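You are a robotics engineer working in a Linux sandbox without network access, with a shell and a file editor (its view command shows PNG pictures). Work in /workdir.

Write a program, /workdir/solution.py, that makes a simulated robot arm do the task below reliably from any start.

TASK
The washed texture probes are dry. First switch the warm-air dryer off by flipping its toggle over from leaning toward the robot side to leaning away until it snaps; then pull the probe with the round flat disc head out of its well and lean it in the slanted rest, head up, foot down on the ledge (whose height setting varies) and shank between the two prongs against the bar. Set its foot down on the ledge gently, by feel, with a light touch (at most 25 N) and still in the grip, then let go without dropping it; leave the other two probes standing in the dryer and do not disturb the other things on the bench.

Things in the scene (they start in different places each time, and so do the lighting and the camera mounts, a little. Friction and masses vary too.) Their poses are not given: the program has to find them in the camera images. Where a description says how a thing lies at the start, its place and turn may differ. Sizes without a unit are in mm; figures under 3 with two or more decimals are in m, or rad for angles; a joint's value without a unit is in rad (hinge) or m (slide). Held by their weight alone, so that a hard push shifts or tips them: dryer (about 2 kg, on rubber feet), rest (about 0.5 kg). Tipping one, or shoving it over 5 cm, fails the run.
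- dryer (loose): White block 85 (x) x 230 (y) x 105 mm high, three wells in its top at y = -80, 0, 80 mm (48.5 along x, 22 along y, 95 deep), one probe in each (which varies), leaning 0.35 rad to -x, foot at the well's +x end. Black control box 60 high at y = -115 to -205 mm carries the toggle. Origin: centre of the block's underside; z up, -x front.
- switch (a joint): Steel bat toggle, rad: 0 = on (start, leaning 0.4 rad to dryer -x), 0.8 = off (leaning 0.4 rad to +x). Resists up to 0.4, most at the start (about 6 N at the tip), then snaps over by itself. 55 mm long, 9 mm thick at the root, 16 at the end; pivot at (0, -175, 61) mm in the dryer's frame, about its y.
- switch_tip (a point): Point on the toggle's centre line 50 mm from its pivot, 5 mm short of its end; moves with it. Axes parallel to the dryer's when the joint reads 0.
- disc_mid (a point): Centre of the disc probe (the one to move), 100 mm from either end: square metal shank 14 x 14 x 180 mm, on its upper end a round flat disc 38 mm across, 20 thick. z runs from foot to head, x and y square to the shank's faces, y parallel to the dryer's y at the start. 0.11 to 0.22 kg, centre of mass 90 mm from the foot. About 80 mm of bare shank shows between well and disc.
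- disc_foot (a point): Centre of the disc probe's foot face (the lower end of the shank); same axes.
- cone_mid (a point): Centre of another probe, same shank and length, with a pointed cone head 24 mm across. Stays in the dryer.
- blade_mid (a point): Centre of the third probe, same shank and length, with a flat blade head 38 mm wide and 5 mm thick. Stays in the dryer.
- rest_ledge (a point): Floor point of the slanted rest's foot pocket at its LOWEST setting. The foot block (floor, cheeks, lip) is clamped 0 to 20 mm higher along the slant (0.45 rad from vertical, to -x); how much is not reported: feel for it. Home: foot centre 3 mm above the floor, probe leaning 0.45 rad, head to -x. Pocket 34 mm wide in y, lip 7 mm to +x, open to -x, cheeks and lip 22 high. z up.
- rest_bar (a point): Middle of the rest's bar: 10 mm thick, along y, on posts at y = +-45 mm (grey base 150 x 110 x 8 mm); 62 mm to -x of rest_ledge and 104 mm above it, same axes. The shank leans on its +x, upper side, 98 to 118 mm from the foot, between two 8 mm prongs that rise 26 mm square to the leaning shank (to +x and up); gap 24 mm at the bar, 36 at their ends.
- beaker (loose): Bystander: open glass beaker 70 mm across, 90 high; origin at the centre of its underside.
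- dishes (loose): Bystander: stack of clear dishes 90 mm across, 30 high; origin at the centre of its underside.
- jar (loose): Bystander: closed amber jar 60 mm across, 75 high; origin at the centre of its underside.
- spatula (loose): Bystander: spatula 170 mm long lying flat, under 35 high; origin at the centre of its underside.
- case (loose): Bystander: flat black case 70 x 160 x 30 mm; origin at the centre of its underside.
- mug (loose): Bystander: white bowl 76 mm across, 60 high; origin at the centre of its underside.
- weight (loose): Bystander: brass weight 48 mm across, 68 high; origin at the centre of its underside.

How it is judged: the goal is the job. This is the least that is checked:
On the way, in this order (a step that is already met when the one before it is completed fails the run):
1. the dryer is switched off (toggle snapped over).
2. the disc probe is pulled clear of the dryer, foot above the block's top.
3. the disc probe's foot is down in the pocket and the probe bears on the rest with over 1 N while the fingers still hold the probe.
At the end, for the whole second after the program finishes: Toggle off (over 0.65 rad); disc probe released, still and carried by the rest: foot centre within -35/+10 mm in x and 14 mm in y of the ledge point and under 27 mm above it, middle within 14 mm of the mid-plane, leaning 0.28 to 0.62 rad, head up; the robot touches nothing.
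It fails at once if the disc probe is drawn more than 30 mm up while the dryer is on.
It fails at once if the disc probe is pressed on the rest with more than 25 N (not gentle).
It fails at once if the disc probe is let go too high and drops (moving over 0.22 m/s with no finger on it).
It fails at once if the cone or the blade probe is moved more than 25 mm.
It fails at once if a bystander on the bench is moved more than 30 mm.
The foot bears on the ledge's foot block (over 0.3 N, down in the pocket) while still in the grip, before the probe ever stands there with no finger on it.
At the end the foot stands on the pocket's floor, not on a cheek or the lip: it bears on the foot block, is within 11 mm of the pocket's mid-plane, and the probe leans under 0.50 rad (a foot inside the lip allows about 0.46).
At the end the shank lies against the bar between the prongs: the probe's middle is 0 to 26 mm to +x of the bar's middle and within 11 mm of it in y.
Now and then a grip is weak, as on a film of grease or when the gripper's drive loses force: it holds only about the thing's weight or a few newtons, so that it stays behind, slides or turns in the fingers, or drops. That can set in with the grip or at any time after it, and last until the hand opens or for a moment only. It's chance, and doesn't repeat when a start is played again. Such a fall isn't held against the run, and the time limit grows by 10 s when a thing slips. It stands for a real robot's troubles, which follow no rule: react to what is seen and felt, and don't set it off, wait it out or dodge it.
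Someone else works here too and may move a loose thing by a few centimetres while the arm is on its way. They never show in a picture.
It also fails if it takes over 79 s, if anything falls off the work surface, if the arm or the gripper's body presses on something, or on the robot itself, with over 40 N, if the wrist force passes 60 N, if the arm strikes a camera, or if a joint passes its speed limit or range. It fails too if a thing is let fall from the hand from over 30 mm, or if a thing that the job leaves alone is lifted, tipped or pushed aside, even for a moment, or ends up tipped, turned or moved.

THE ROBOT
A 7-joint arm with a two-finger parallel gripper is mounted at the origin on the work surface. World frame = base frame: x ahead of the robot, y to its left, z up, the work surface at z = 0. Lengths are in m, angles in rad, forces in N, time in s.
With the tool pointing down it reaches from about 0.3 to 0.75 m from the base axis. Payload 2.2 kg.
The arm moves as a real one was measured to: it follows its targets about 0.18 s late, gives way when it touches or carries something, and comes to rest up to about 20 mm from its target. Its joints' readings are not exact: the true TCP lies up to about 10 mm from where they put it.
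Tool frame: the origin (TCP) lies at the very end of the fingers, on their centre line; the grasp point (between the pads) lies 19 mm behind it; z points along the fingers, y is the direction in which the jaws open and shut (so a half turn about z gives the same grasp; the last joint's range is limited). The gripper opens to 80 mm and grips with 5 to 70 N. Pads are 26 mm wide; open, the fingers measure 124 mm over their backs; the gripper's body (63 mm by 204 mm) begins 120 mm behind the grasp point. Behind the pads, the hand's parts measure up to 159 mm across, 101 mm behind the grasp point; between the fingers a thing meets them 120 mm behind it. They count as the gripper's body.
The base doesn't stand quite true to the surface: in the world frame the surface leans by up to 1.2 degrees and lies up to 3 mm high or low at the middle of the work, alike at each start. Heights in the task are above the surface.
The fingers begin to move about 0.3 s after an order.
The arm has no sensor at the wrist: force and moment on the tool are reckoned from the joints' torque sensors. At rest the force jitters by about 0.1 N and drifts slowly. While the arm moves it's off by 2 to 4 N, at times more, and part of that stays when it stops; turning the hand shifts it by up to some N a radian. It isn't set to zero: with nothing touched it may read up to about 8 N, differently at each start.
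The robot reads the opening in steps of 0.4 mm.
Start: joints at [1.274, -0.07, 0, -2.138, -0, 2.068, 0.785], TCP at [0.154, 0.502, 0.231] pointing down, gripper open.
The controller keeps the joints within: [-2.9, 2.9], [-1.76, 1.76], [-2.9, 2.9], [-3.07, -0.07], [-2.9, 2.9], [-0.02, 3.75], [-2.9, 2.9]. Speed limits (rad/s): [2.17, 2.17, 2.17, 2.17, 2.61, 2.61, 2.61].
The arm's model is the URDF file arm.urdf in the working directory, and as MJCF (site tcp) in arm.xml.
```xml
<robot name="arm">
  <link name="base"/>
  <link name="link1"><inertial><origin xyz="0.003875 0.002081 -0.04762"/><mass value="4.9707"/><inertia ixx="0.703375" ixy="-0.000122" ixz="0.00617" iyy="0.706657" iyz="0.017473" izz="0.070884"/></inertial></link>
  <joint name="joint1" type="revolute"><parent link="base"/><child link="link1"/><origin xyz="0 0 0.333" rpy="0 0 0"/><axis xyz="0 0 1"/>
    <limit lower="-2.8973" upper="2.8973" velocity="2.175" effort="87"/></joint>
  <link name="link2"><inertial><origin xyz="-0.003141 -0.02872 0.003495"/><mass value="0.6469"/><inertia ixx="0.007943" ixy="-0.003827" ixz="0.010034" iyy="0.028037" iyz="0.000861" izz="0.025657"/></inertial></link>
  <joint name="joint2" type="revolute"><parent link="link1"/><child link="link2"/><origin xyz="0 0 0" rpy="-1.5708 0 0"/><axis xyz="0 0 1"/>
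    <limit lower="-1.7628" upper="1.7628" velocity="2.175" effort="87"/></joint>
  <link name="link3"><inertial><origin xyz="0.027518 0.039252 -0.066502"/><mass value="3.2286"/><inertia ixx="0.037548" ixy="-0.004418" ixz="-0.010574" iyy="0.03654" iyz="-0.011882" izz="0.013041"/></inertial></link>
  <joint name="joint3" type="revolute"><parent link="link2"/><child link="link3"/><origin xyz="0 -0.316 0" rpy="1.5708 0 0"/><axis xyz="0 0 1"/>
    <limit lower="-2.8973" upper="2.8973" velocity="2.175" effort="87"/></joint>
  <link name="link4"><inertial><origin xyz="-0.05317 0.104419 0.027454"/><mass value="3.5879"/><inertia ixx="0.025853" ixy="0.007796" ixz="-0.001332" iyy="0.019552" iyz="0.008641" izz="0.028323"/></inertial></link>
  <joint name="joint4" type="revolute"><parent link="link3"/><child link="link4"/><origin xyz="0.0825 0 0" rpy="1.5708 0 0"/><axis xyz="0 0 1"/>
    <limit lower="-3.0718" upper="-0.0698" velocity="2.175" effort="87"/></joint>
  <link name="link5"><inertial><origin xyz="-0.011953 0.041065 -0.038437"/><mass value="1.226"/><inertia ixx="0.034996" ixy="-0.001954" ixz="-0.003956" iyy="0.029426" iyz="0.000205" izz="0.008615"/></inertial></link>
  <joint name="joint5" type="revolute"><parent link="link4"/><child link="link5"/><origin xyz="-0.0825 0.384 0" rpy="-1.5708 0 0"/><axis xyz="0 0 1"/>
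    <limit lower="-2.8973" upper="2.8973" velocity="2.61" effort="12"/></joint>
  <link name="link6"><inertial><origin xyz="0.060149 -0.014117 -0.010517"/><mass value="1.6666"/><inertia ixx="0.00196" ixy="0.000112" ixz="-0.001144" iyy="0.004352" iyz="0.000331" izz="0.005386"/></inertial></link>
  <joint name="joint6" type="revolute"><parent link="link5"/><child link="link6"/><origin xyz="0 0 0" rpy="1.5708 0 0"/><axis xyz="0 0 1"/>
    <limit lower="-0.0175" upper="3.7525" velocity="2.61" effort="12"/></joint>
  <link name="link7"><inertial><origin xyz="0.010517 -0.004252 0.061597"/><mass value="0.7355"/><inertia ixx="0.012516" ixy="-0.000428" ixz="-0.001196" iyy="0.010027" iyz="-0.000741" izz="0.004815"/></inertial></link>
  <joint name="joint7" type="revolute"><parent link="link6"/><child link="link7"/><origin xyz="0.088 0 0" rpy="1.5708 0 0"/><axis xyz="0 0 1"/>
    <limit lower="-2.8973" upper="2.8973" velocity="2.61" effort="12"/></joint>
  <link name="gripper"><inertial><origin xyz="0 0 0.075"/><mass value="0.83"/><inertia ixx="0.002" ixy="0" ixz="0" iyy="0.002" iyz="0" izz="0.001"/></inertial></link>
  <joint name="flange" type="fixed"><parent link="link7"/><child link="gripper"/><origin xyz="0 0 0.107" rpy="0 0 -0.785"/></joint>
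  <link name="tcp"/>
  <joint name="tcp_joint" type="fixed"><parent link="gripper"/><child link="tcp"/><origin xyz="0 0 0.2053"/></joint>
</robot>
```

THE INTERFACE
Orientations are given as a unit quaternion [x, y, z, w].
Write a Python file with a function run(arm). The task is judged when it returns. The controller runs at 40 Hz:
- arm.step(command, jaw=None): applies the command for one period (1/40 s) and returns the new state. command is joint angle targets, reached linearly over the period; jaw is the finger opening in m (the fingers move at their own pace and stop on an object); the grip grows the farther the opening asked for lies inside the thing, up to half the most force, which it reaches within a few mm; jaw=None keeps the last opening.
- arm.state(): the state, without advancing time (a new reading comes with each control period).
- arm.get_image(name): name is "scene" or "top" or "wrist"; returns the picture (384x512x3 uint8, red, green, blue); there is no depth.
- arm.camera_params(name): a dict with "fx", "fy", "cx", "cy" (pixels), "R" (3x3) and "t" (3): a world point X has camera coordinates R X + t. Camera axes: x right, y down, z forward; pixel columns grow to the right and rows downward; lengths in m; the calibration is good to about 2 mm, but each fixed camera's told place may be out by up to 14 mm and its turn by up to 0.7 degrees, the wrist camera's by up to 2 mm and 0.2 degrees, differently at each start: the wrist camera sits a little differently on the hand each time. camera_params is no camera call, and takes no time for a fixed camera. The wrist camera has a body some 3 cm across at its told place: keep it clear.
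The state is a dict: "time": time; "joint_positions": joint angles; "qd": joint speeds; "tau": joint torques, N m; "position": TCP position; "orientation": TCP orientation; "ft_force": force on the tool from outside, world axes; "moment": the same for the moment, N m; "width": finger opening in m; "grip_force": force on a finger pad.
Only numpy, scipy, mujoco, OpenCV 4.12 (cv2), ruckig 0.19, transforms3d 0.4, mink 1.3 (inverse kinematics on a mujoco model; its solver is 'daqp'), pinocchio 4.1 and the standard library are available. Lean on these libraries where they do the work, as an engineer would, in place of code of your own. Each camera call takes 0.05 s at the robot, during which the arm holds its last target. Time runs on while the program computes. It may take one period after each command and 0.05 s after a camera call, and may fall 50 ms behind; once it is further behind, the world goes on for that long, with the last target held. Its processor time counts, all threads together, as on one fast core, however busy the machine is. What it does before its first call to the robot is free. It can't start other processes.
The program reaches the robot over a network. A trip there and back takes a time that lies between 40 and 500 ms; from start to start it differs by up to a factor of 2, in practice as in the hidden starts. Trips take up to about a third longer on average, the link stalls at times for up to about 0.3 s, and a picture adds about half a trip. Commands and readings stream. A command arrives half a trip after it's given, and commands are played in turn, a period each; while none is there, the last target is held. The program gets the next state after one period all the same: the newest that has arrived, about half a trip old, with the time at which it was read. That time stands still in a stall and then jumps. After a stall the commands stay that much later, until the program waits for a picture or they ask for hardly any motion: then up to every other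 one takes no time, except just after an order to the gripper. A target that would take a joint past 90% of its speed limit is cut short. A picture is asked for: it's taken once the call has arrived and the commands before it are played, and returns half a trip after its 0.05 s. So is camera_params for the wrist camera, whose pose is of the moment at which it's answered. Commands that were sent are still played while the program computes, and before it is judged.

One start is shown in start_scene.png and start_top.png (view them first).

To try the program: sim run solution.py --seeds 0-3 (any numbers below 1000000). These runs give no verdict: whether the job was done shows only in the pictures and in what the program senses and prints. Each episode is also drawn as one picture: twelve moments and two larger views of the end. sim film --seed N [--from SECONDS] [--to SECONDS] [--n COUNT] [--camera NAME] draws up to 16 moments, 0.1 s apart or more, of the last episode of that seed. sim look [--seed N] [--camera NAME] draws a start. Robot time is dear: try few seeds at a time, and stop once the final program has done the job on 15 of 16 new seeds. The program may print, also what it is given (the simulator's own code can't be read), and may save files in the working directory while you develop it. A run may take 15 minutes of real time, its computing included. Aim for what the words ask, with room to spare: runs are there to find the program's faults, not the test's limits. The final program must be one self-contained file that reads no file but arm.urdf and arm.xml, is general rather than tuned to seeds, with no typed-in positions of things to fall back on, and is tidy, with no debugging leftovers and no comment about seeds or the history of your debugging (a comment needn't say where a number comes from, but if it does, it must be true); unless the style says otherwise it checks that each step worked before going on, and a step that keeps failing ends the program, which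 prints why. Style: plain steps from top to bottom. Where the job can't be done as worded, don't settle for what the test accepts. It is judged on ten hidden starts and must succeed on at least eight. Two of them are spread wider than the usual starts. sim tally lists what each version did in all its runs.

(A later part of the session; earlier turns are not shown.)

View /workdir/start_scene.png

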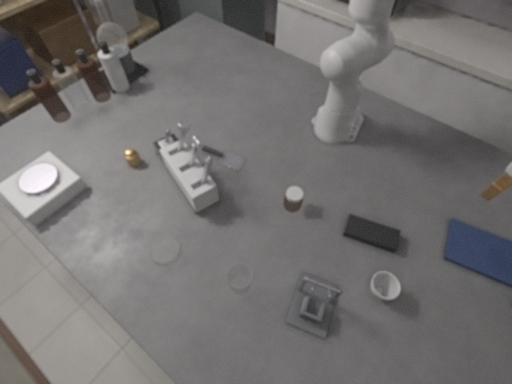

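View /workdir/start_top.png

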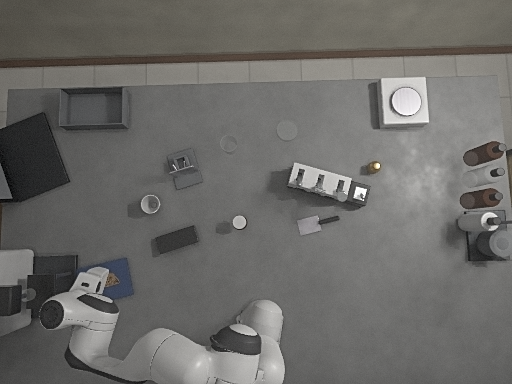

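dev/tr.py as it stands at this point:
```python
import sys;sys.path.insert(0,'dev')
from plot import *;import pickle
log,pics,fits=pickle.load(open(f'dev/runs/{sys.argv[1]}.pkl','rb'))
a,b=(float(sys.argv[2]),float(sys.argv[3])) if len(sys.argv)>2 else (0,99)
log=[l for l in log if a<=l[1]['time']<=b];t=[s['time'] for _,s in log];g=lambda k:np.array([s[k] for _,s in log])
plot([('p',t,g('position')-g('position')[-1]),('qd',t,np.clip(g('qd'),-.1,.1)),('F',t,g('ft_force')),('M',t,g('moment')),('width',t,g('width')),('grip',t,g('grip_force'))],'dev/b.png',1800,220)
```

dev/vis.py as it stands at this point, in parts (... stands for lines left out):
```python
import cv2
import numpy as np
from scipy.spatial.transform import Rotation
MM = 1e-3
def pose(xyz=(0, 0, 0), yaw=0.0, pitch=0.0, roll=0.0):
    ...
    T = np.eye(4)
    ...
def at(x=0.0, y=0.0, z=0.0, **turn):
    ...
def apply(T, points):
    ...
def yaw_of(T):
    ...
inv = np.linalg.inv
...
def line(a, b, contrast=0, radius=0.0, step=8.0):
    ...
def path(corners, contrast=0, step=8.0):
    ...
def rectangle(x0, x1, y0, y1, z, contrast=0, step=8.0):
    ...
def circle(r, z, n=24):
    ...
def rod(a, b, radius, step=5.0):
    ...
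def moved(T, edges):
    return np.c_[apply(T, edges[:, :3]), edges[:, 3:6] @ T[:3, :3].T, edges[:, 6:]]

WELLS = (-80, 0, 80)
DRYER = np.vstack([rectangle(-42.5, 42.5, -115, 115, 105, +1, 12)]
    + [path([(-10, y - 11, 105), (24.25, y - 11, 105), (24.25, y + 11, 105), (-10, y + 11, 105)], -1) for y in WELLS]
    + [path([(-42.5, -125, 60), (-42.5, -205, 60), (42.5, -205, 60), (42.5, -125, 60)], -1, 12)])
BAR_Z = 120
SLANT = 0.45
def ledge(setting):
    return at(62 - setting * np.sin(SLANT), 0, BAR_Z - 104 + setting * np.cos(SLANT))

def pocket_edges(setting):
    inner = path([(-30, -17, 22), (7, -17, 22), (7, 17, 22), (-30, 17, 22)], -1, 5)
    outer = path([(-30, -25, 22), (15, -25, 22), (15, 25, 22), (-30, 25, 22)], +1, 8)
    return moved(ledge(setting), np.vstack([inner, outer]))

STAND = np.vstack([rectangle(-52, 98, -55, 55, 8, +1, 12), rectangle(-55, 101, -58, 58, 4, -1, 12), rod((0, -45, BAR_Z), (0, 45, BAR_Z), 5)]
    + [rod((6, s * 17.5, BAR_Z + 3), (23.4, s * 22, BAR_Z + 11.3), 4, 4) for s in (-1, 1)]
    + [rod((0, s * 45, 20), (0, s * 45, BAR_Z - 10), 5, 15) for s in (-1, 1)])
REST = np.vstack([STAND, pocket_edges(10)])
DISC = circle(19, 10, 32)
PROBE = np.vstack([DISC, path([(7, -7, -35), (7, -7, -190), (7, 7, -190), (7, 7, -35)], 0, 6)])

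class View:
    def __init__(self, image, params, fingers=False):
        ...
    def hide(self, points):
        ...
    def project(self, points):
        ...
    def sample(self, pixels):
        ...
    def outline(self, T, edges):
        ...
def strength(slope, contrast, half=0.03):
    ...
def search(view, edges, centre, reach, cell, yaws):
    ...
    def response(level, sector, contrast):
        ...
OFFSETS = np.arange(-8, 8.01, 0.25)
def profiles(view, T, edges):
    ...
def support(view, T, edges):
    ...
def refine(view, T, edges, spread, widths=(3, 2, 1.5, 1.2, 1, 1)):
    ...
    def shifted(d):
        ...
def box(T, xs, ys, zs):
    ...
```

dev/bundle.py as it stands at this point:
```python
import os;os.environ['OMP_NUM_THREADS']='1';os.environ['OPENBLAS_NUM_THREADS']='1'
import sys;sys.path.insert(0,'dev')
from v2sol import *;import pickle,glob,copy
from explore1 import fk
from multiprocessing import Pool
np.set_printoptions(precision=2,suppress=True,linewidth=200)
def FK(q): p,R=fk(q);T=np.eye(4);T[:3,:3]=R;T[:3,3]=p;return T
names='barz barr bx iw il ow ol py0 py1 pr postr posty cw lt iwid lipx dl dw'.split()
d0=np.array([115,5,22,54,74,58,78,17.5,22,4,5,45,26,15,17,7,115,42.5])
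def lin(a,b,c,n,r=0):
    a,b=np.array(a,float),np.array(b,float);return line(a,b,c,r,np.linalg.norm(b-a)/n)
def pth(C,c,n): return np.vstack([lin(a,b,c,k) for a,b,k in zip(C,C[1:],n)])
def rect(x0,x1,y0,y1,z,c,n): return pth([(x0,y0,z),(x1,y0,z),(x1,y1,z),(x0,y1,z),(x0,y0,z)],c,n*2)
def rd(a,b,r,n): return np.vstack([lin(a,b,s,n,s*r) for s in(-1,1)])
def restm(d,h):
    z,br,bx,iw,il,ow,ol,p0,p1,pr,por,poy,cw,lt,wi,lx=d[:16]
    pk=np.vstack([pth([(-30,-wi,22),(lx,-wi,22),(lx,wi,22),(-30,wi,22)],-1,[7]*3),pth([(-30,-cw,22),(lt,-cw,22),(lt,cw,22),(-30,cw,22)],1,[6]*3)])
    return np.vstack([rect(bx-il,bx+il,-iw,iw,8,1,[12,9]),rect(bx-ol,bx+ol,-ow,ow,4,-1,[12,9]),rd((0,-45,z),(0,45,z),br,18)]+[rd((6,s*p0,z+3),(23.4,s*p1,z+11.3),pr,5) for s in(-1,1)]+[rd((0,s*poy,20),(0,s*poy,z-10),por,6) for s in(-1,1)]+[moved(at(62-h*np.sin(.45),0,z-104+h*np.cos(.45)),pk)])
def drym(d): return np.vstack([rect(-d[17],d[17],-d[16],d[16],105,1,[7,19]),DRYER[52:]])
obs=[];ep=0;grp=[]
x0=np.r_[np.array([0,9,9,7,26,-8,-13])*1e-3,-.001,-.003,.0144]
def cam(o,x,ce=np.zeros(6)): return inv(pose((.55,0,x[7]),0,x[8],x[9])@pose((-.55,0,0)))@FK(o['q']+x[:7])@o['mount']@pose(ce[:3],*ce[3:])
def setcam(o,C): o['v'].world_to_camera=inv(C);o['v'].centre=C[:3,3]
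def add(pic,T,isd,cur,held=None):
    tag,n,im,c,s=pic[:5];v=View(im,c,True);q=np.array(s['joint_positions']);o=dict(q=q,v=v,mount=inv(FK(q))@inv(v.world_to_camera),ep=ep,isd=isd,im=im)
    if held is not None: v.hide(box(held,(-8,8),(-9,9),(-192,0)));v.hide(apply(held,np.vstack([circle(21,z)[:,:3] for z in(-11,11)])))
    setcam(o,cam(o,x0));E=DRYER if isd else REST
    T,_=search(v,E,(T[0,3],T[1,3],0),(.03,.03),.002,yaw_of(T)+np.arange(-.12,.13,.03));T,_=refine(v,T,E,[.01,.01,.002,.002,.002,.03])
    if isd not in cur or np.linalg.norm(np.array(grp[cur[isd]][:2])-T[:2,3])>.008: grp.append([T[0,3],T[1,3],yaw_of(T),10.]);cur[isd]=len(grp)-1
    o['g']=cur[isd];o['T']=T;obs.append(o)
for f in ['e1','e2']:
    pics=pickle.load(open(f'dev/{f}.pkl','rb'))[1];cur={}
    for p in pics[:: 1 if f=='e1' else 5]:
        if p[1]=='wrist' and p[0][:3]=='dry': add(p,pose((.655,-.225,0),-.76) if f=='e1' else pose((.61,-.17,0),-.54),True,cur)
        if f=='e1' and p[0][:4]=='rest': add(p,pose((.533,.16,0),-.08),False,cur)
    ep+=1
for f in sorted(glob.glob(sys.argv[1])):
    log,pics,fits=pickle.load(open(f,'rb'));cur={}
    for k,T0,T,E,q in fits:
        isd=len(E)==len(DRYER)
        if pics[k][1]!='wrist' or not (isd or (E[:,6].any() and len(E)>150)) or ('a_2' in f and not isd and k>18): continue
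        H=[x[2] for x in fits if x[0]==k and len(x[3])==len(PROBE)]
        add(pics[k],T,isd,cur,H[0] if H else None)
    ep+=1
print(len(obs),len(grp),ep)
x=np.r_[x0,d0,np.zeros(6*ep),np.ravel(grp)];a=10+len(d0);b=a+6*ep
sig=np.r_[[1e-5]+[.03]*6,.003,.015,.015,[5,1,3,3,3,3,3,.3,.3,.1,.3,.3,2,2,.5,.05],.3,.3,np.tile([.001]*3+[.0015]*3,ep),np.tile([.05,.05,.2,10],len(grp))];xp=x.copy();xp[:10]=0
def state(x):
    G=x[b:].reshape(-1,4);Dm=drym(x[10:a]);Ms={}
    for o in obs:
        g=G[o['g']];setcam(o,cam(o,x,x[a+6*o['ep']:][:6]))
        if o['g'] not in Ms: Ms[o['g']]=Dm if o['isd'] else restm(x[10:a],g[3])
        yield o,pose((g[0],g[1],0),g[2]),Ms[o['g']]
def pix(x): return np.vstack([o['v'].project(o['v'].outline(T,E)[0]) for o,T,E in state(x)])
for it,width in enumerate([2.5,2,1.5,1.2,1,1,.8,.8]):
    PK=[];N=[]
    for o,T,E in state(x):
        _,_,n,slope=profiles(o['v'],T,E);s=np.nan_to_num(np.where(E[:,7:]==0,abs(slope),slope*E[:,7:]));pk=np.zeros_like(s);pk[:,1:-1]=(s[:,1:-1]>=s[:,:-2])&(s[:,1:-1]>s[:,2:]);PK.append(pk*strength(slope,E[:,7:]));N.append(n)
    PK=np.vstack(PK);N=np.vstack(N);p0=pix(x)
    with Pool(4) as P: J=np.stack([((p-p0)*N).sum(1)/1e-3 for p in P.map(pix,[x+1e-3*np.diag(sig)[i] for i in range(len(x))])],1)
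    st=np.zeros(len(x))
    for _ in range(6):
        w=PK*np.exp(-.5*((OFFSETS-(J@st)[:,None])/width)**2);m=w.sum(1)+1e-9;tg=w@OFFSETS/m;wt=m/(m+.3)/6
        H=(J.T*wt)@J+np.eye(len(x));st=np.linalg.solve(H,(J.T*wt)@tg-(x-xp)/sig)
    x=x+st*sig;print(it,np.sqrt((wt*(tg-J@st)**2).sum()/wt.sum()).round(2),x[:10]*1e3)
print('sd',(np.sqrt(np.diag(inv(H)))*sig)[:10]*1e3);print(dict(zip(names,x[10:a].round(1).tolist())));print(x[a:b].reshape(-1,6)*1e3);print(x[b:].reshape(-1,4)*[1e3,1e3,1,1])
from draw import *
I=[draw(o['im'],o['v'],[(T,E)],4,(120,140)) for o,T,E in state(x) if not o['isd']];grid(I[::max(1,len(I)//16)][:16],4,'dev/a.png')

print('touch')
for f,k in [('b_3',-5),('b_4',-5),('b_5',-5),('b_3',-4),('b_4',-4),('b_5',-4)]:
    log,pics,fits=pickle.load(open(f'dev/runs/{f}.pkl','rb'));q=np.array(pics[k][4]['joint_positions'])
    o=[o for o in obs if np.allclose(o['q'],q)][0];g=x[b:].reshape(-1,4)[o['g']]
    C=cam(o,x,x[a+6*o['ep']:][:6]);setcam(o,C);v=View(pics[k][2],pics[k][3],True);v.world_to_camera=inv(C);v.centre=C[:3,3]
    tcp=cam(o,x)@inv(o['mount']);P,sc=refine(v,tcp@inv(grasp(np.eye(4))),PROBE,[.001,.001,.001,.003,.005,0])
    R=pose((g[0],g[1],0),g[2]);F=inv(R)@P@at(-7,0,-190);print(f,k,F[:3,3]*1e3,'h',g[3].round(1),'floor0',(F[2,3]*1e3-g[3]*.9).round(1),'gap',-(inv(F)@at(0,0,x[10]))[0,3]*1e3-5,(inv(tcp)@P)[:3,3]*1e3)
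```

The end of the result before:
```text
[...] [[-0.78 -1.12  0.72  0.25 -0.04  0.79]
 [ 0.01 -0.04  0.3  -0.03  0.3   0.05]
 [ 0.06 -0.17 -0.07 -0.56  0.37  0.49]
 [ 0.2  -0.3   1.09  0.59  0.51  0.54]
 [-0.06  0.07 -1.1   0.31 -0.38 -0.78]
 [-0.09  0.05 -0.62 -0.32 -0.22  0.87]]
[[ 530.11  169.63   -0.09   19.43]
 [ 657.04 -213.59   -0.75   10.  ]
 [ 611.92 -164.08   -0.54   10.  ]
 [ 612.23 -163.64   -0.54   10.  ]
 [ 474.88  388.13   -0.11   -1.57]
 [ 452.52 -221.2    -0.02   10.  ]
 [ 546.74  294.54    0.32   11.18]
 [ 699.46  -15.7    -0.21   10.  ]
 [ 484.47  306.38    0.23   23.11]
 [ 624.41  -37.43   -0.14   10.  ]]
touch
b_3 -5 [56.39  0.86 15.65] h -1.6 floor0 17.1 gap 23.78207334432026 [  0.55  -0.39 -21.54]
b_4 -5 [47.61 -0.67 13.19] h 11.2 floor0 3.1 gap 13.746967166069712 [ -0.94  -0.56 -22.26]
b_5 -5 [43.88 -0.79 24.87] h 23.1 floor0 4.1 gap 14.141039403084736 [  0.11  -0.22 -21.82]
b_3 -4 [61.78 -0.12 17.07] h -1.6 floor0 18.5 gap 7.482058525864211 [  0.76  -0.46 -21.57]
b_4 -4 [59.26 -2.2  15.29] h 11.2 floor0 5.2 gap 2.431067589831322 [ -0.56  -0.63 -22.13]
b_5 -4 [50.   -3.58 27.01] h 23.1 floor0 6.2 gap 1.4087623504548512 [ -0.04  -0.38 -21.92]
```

```bash
cd /workdir; python3 - <<'EOF'
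v=open('dev/vis.py').read()
v=v.replace("BAR_Z = 120","BAR_Z = 115").replace("rectangle(-52, 98, -55, 55, 8, +1, 12), rectangle(-55, 101, -58, 58, 4, -1, 12)","rectangle(-52, 95, -53.5, 53.5, 8, +1, 12), rectangle(-57.5, 100.5, -59, 59, 4, -1, 12)").replace("(-30, -25, 22), (15, -25, 22), (15, 25, 22), (-30, 25, 22)","(-30, -27, 22), (15, -27, 22), (15, 27, 22), (-30, 27, 22)")
open('dev/vis.py','w').write(v)
s=open('dev/bundle.py').read()
s=s.replace("[5,1,3,3,3,3,3,","[3,.03,3,3,3,3,3,").replace("d0=np.array([115,5,22,54,74,58,78,","d0=np.array([115,5.2,21.5,53.5,73.5,59,79,").replace("x0=np.r_[np.array([0,9,9,7,26,-8,-13])*1e-3,-.001,-.003,.0144]","x0=np.r_[np.array([0,0,4,1.3,26.5,-5.7,-12.3])*1e-3,.0027,-.008,.020]").replace("[2.5,2,1.5,1.2,1,1,.8,.8]","[1.5,1.2,1,1,.8,.8,.8,.8]")
s=s.replace("o['g']=cur[isd];","o['g']=cur[isd];print(ep,isd,T[:3,3]*1e3,yaw_of(T).round(3),round(_,2)) if not isd else 0;")
open('dev/bundle.py','w').write(s)
EOF
cat dev/vis.py dev/robot.py dev/task.py > dev/v2sol.py;python3 dev/bundle.py 'dev/runs/[ab]_*.pkl'
```

View /workdir/dev/a.png

```text
0 False [527.74 168.49   0.77] -0.085 0.54
0 False [527.38 168.6   -1.45] -0.085 0.41
0 False [527.87 171.19  -1.26] -0.091 0.43
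0 False [527.8  168.67   0.86] -0.081 0.6
3 False [480.   387.69   1.28] -0.101 0.62
3 False [478.81 388.     0.  ] -0.095 0.5
3 False [479.39 388.42   0.36] -0.108 0.58
3 False [479.72 387.89   0.53] -0.098 0.62
3 False [479.89 387.99   0.68] -0.098 0.56
3 False [480.04 387.86   1.01] -0.098 0.55
3 False [480.09 387.73   0.43] -0.099 0.58
3 False [479.42 388.03   0.56] -0.102 0.53
3 False [479.42 388.03   0.51] -0.103 0.52
4 False [546.25 294.21  -0.29] 0.321 0.47
4 False [551.84 296.08  -1.36] 0.324 0.36
4 False [546.6  294.03  -1.19] 0.324 0.5
4 False [546.39 293.87  -1.2 ] 0.314 0.49
4 False [546.6  293.99  -0.02] 0.323 0.46
4 False [546.62 294.1    0.14] 0.323 0.49
4 False [546.48 293.97   0.09] 0.318 0.49
4 False [546.58 293.99  -0.34] 0.323 0.5
4 False [546.38 293.72  -0.36] 0.322 0.46
4 False [546.42 293.87  -0.63] 0.324 0.46
5 False [482.43 305.7   -0.31] 0.23 0.58
5 False [481.77 306.2   -0.71] 0.223 0.54
5 False [481.73 305.34  -0.56] 0.232 0.58
5 False [482.13 305.48  -0.39] 0.231 0.63
5 False [482.51 305.66  -0.23] 0.232 0.61
5 False [482.68 305.8    0.45] 0.228 0.58
5 False [482.71 305.7   -0.21] 0.232 0.6
5 False [482.48 305.8    0.45] 0.23 0.54
5 False [482.7  305.93  -0.29] 0.229 0.53
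79 10 6
0 0.67 [  0.    -1.91   4.56   0.07  26.31  -5.67 -13.03   2.96 -11.61  21.5 ]
1 0.6 [  0.    -1.91   4.35  -0.16  26.31  -5.59 -12.89   2.96 -11.18  21.54]
2 0.56 [  0.    -1.73   4.3   -0.16  26.35  -5.56 -12.84   2.9  -10.93  21.44]
3 0.56 [  0.    -2.     4.25  -0.17  26.32  -5.62 -12.77   3.01 -11.22  21.41]
4 0.51 [  0.    -1.53   4.35  -0.25  26.31  -5.51 -12.61   2.83 -10.38  21.26]
5 0.51 [  0.    -1.64   4.35  -0.34  26.3   -5.48 -12.61   2.87 -10.31  21.31]
6 0.51 [  0.    -1.57   4.28  -0.32  26.31  -5.47 -12.59   2.84 -10.2   21.35]
7 0.51 [  0.    -1.67   4.37  -0.33  26.3   -5.51 -12.58   2.9  -10.28  21.33]
sd [0.01 2.27 1.44 1.68 0.54 1.03 1.32 1.12 2.51 1.3 ]
{'barz': 113.0, 'barr': 5.2, 'bx': 21.8, 'iw': 53.5, 'il': 73.3, 'ow': 59.0, 'ol': 79.2, 'py0': 17.5, 'py1': 22.0, 'pr': 4.1, 'postr': 4.7, 'posty': 45.0, 'cw': 26.7, 'lt': 14.8, 'iwid': 16.8, 'lipx': 7.0, 'dl': 115.6, 'dw': 42.8}
[[-0.32 -1.69  0.66  0.4   0.25  0.95]
 [-0.   -0.04  0.14 -0.02  0.35  0.09]
 [ 0.1  -0.2  -0.   -0.55  0.36  0.57]
 [ 0.38 -0.24  1.47  0.53  0.85  0.62]
 [-0.08  0.1  -1.15  0.44 -0.04 -0.01]
 [-0.25 -0.07 -0.14 -0.37 -0.18  0.57]]
[[ 529.01  169.17   -0.08   15.63]
 [ 657.57 -214.44   -0.75   10.  ]
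 [ 612.3  -163.93   -0.54   10.  ]
 [ 612.67 -163.83   -0.54   10.  ]
 [ 479.14  387.17   -0.1     7.74]
 [ 452.86 -221.52   -0.02   10.  ]
 [ 545.93  294.01    0.32    8.04]
 [ 700.09  -15.92   -0.21   10.  ]
 [ 482.3   306.08    0.23   17.97]
 [ 624.8   -37.4    -0.14   10.  ]]
touch
b_3 -5 [52.09  0.87 17.25] h 7.7 floor0 10.3 gap 19.427049963849594 [  0.51  -0.2  -21.49]
b_4 -5 [48.65 -0.56 14.34] h 8.0 floor0 7.1 gap 14.262549626224626 [ -0.9   -0.51 -22.2 ]
b_5 -5 [46.21 -0.81 26.21] h 18.0 floor0 10.0 gap 15.964312126448029 [  0.18  -0.37 -21.7 ]
b_3 -4 [57.59 -0.2  18.64] h 7.7 floor0 11.7 gap 3.060050663716698 [  0.8   -0.24 -21.55]
b_4 -4 [60.41 -2.14 16.41] h 8.0 floor0 9.2 gap 2.3305285661242685 [ -0.49  -0.61 -22.08]
b_5 -4 [52.5  -3.66 28.37] h 18.0 floor0 12.2 gap 2.6402270789872677 [  0.06  -0.54 -21.84]
```

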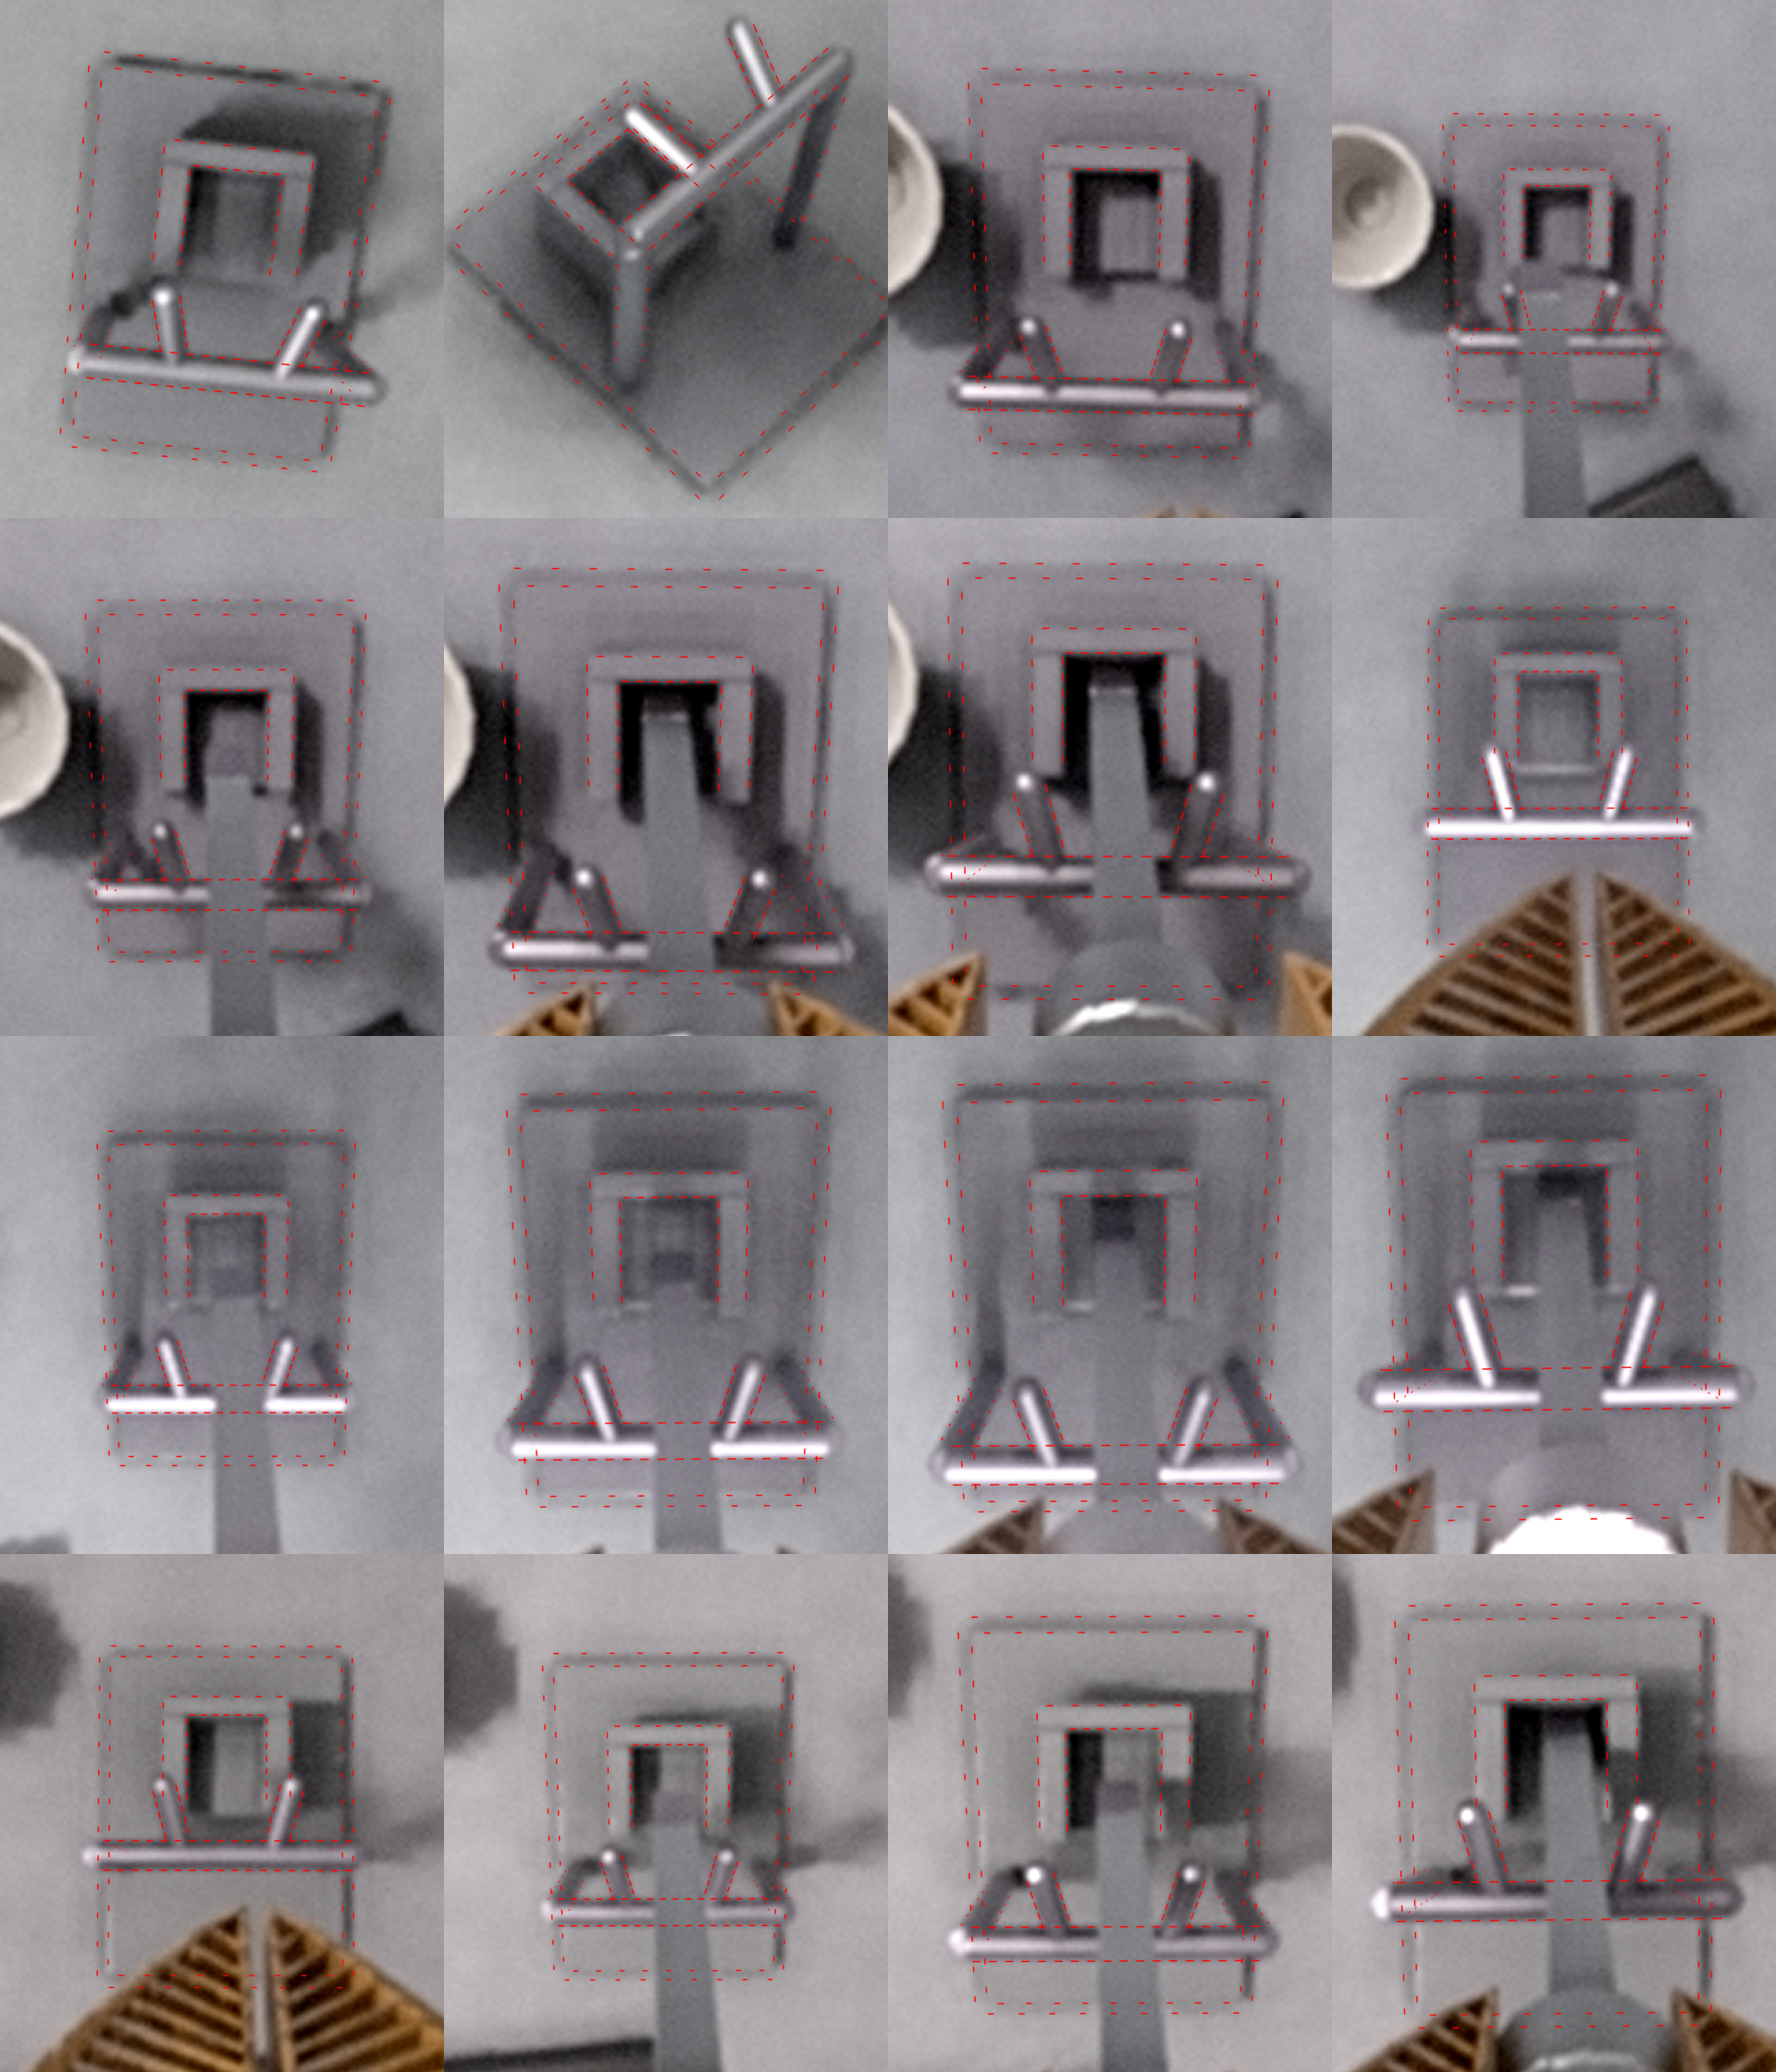

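```bash
cd /workdir; python3 dev/tr.py b_4 29 38; python3 - <<'EOF'
import pickle,cv2,numpy as np
I=[]
for f in ['b_3','b_4','b_5']:
    log,pics,fits=pickle.load(open(f'dev/runs/{f}.pkl','rb'))
    I.append(np.hstack([cv2.resize(np.clip((pics[k][2][100:290,220:305,::-1]-40.)*1.7,0,255).astype(np.uint8),None,fx=4,fy=4,interpolation=cv2.INTER_CUBIC) for k in (-6,-5,-4,-3,-2)]+[cv2.resize(pics[-1][2][70:260,190:320,::-1],None,fx=4,fy=4)]))
cv2.imwrite('dev/a.png',np.vstack(I))
EOF
```

View /workdir/dev/a.png

View /workdir/dev/b.png

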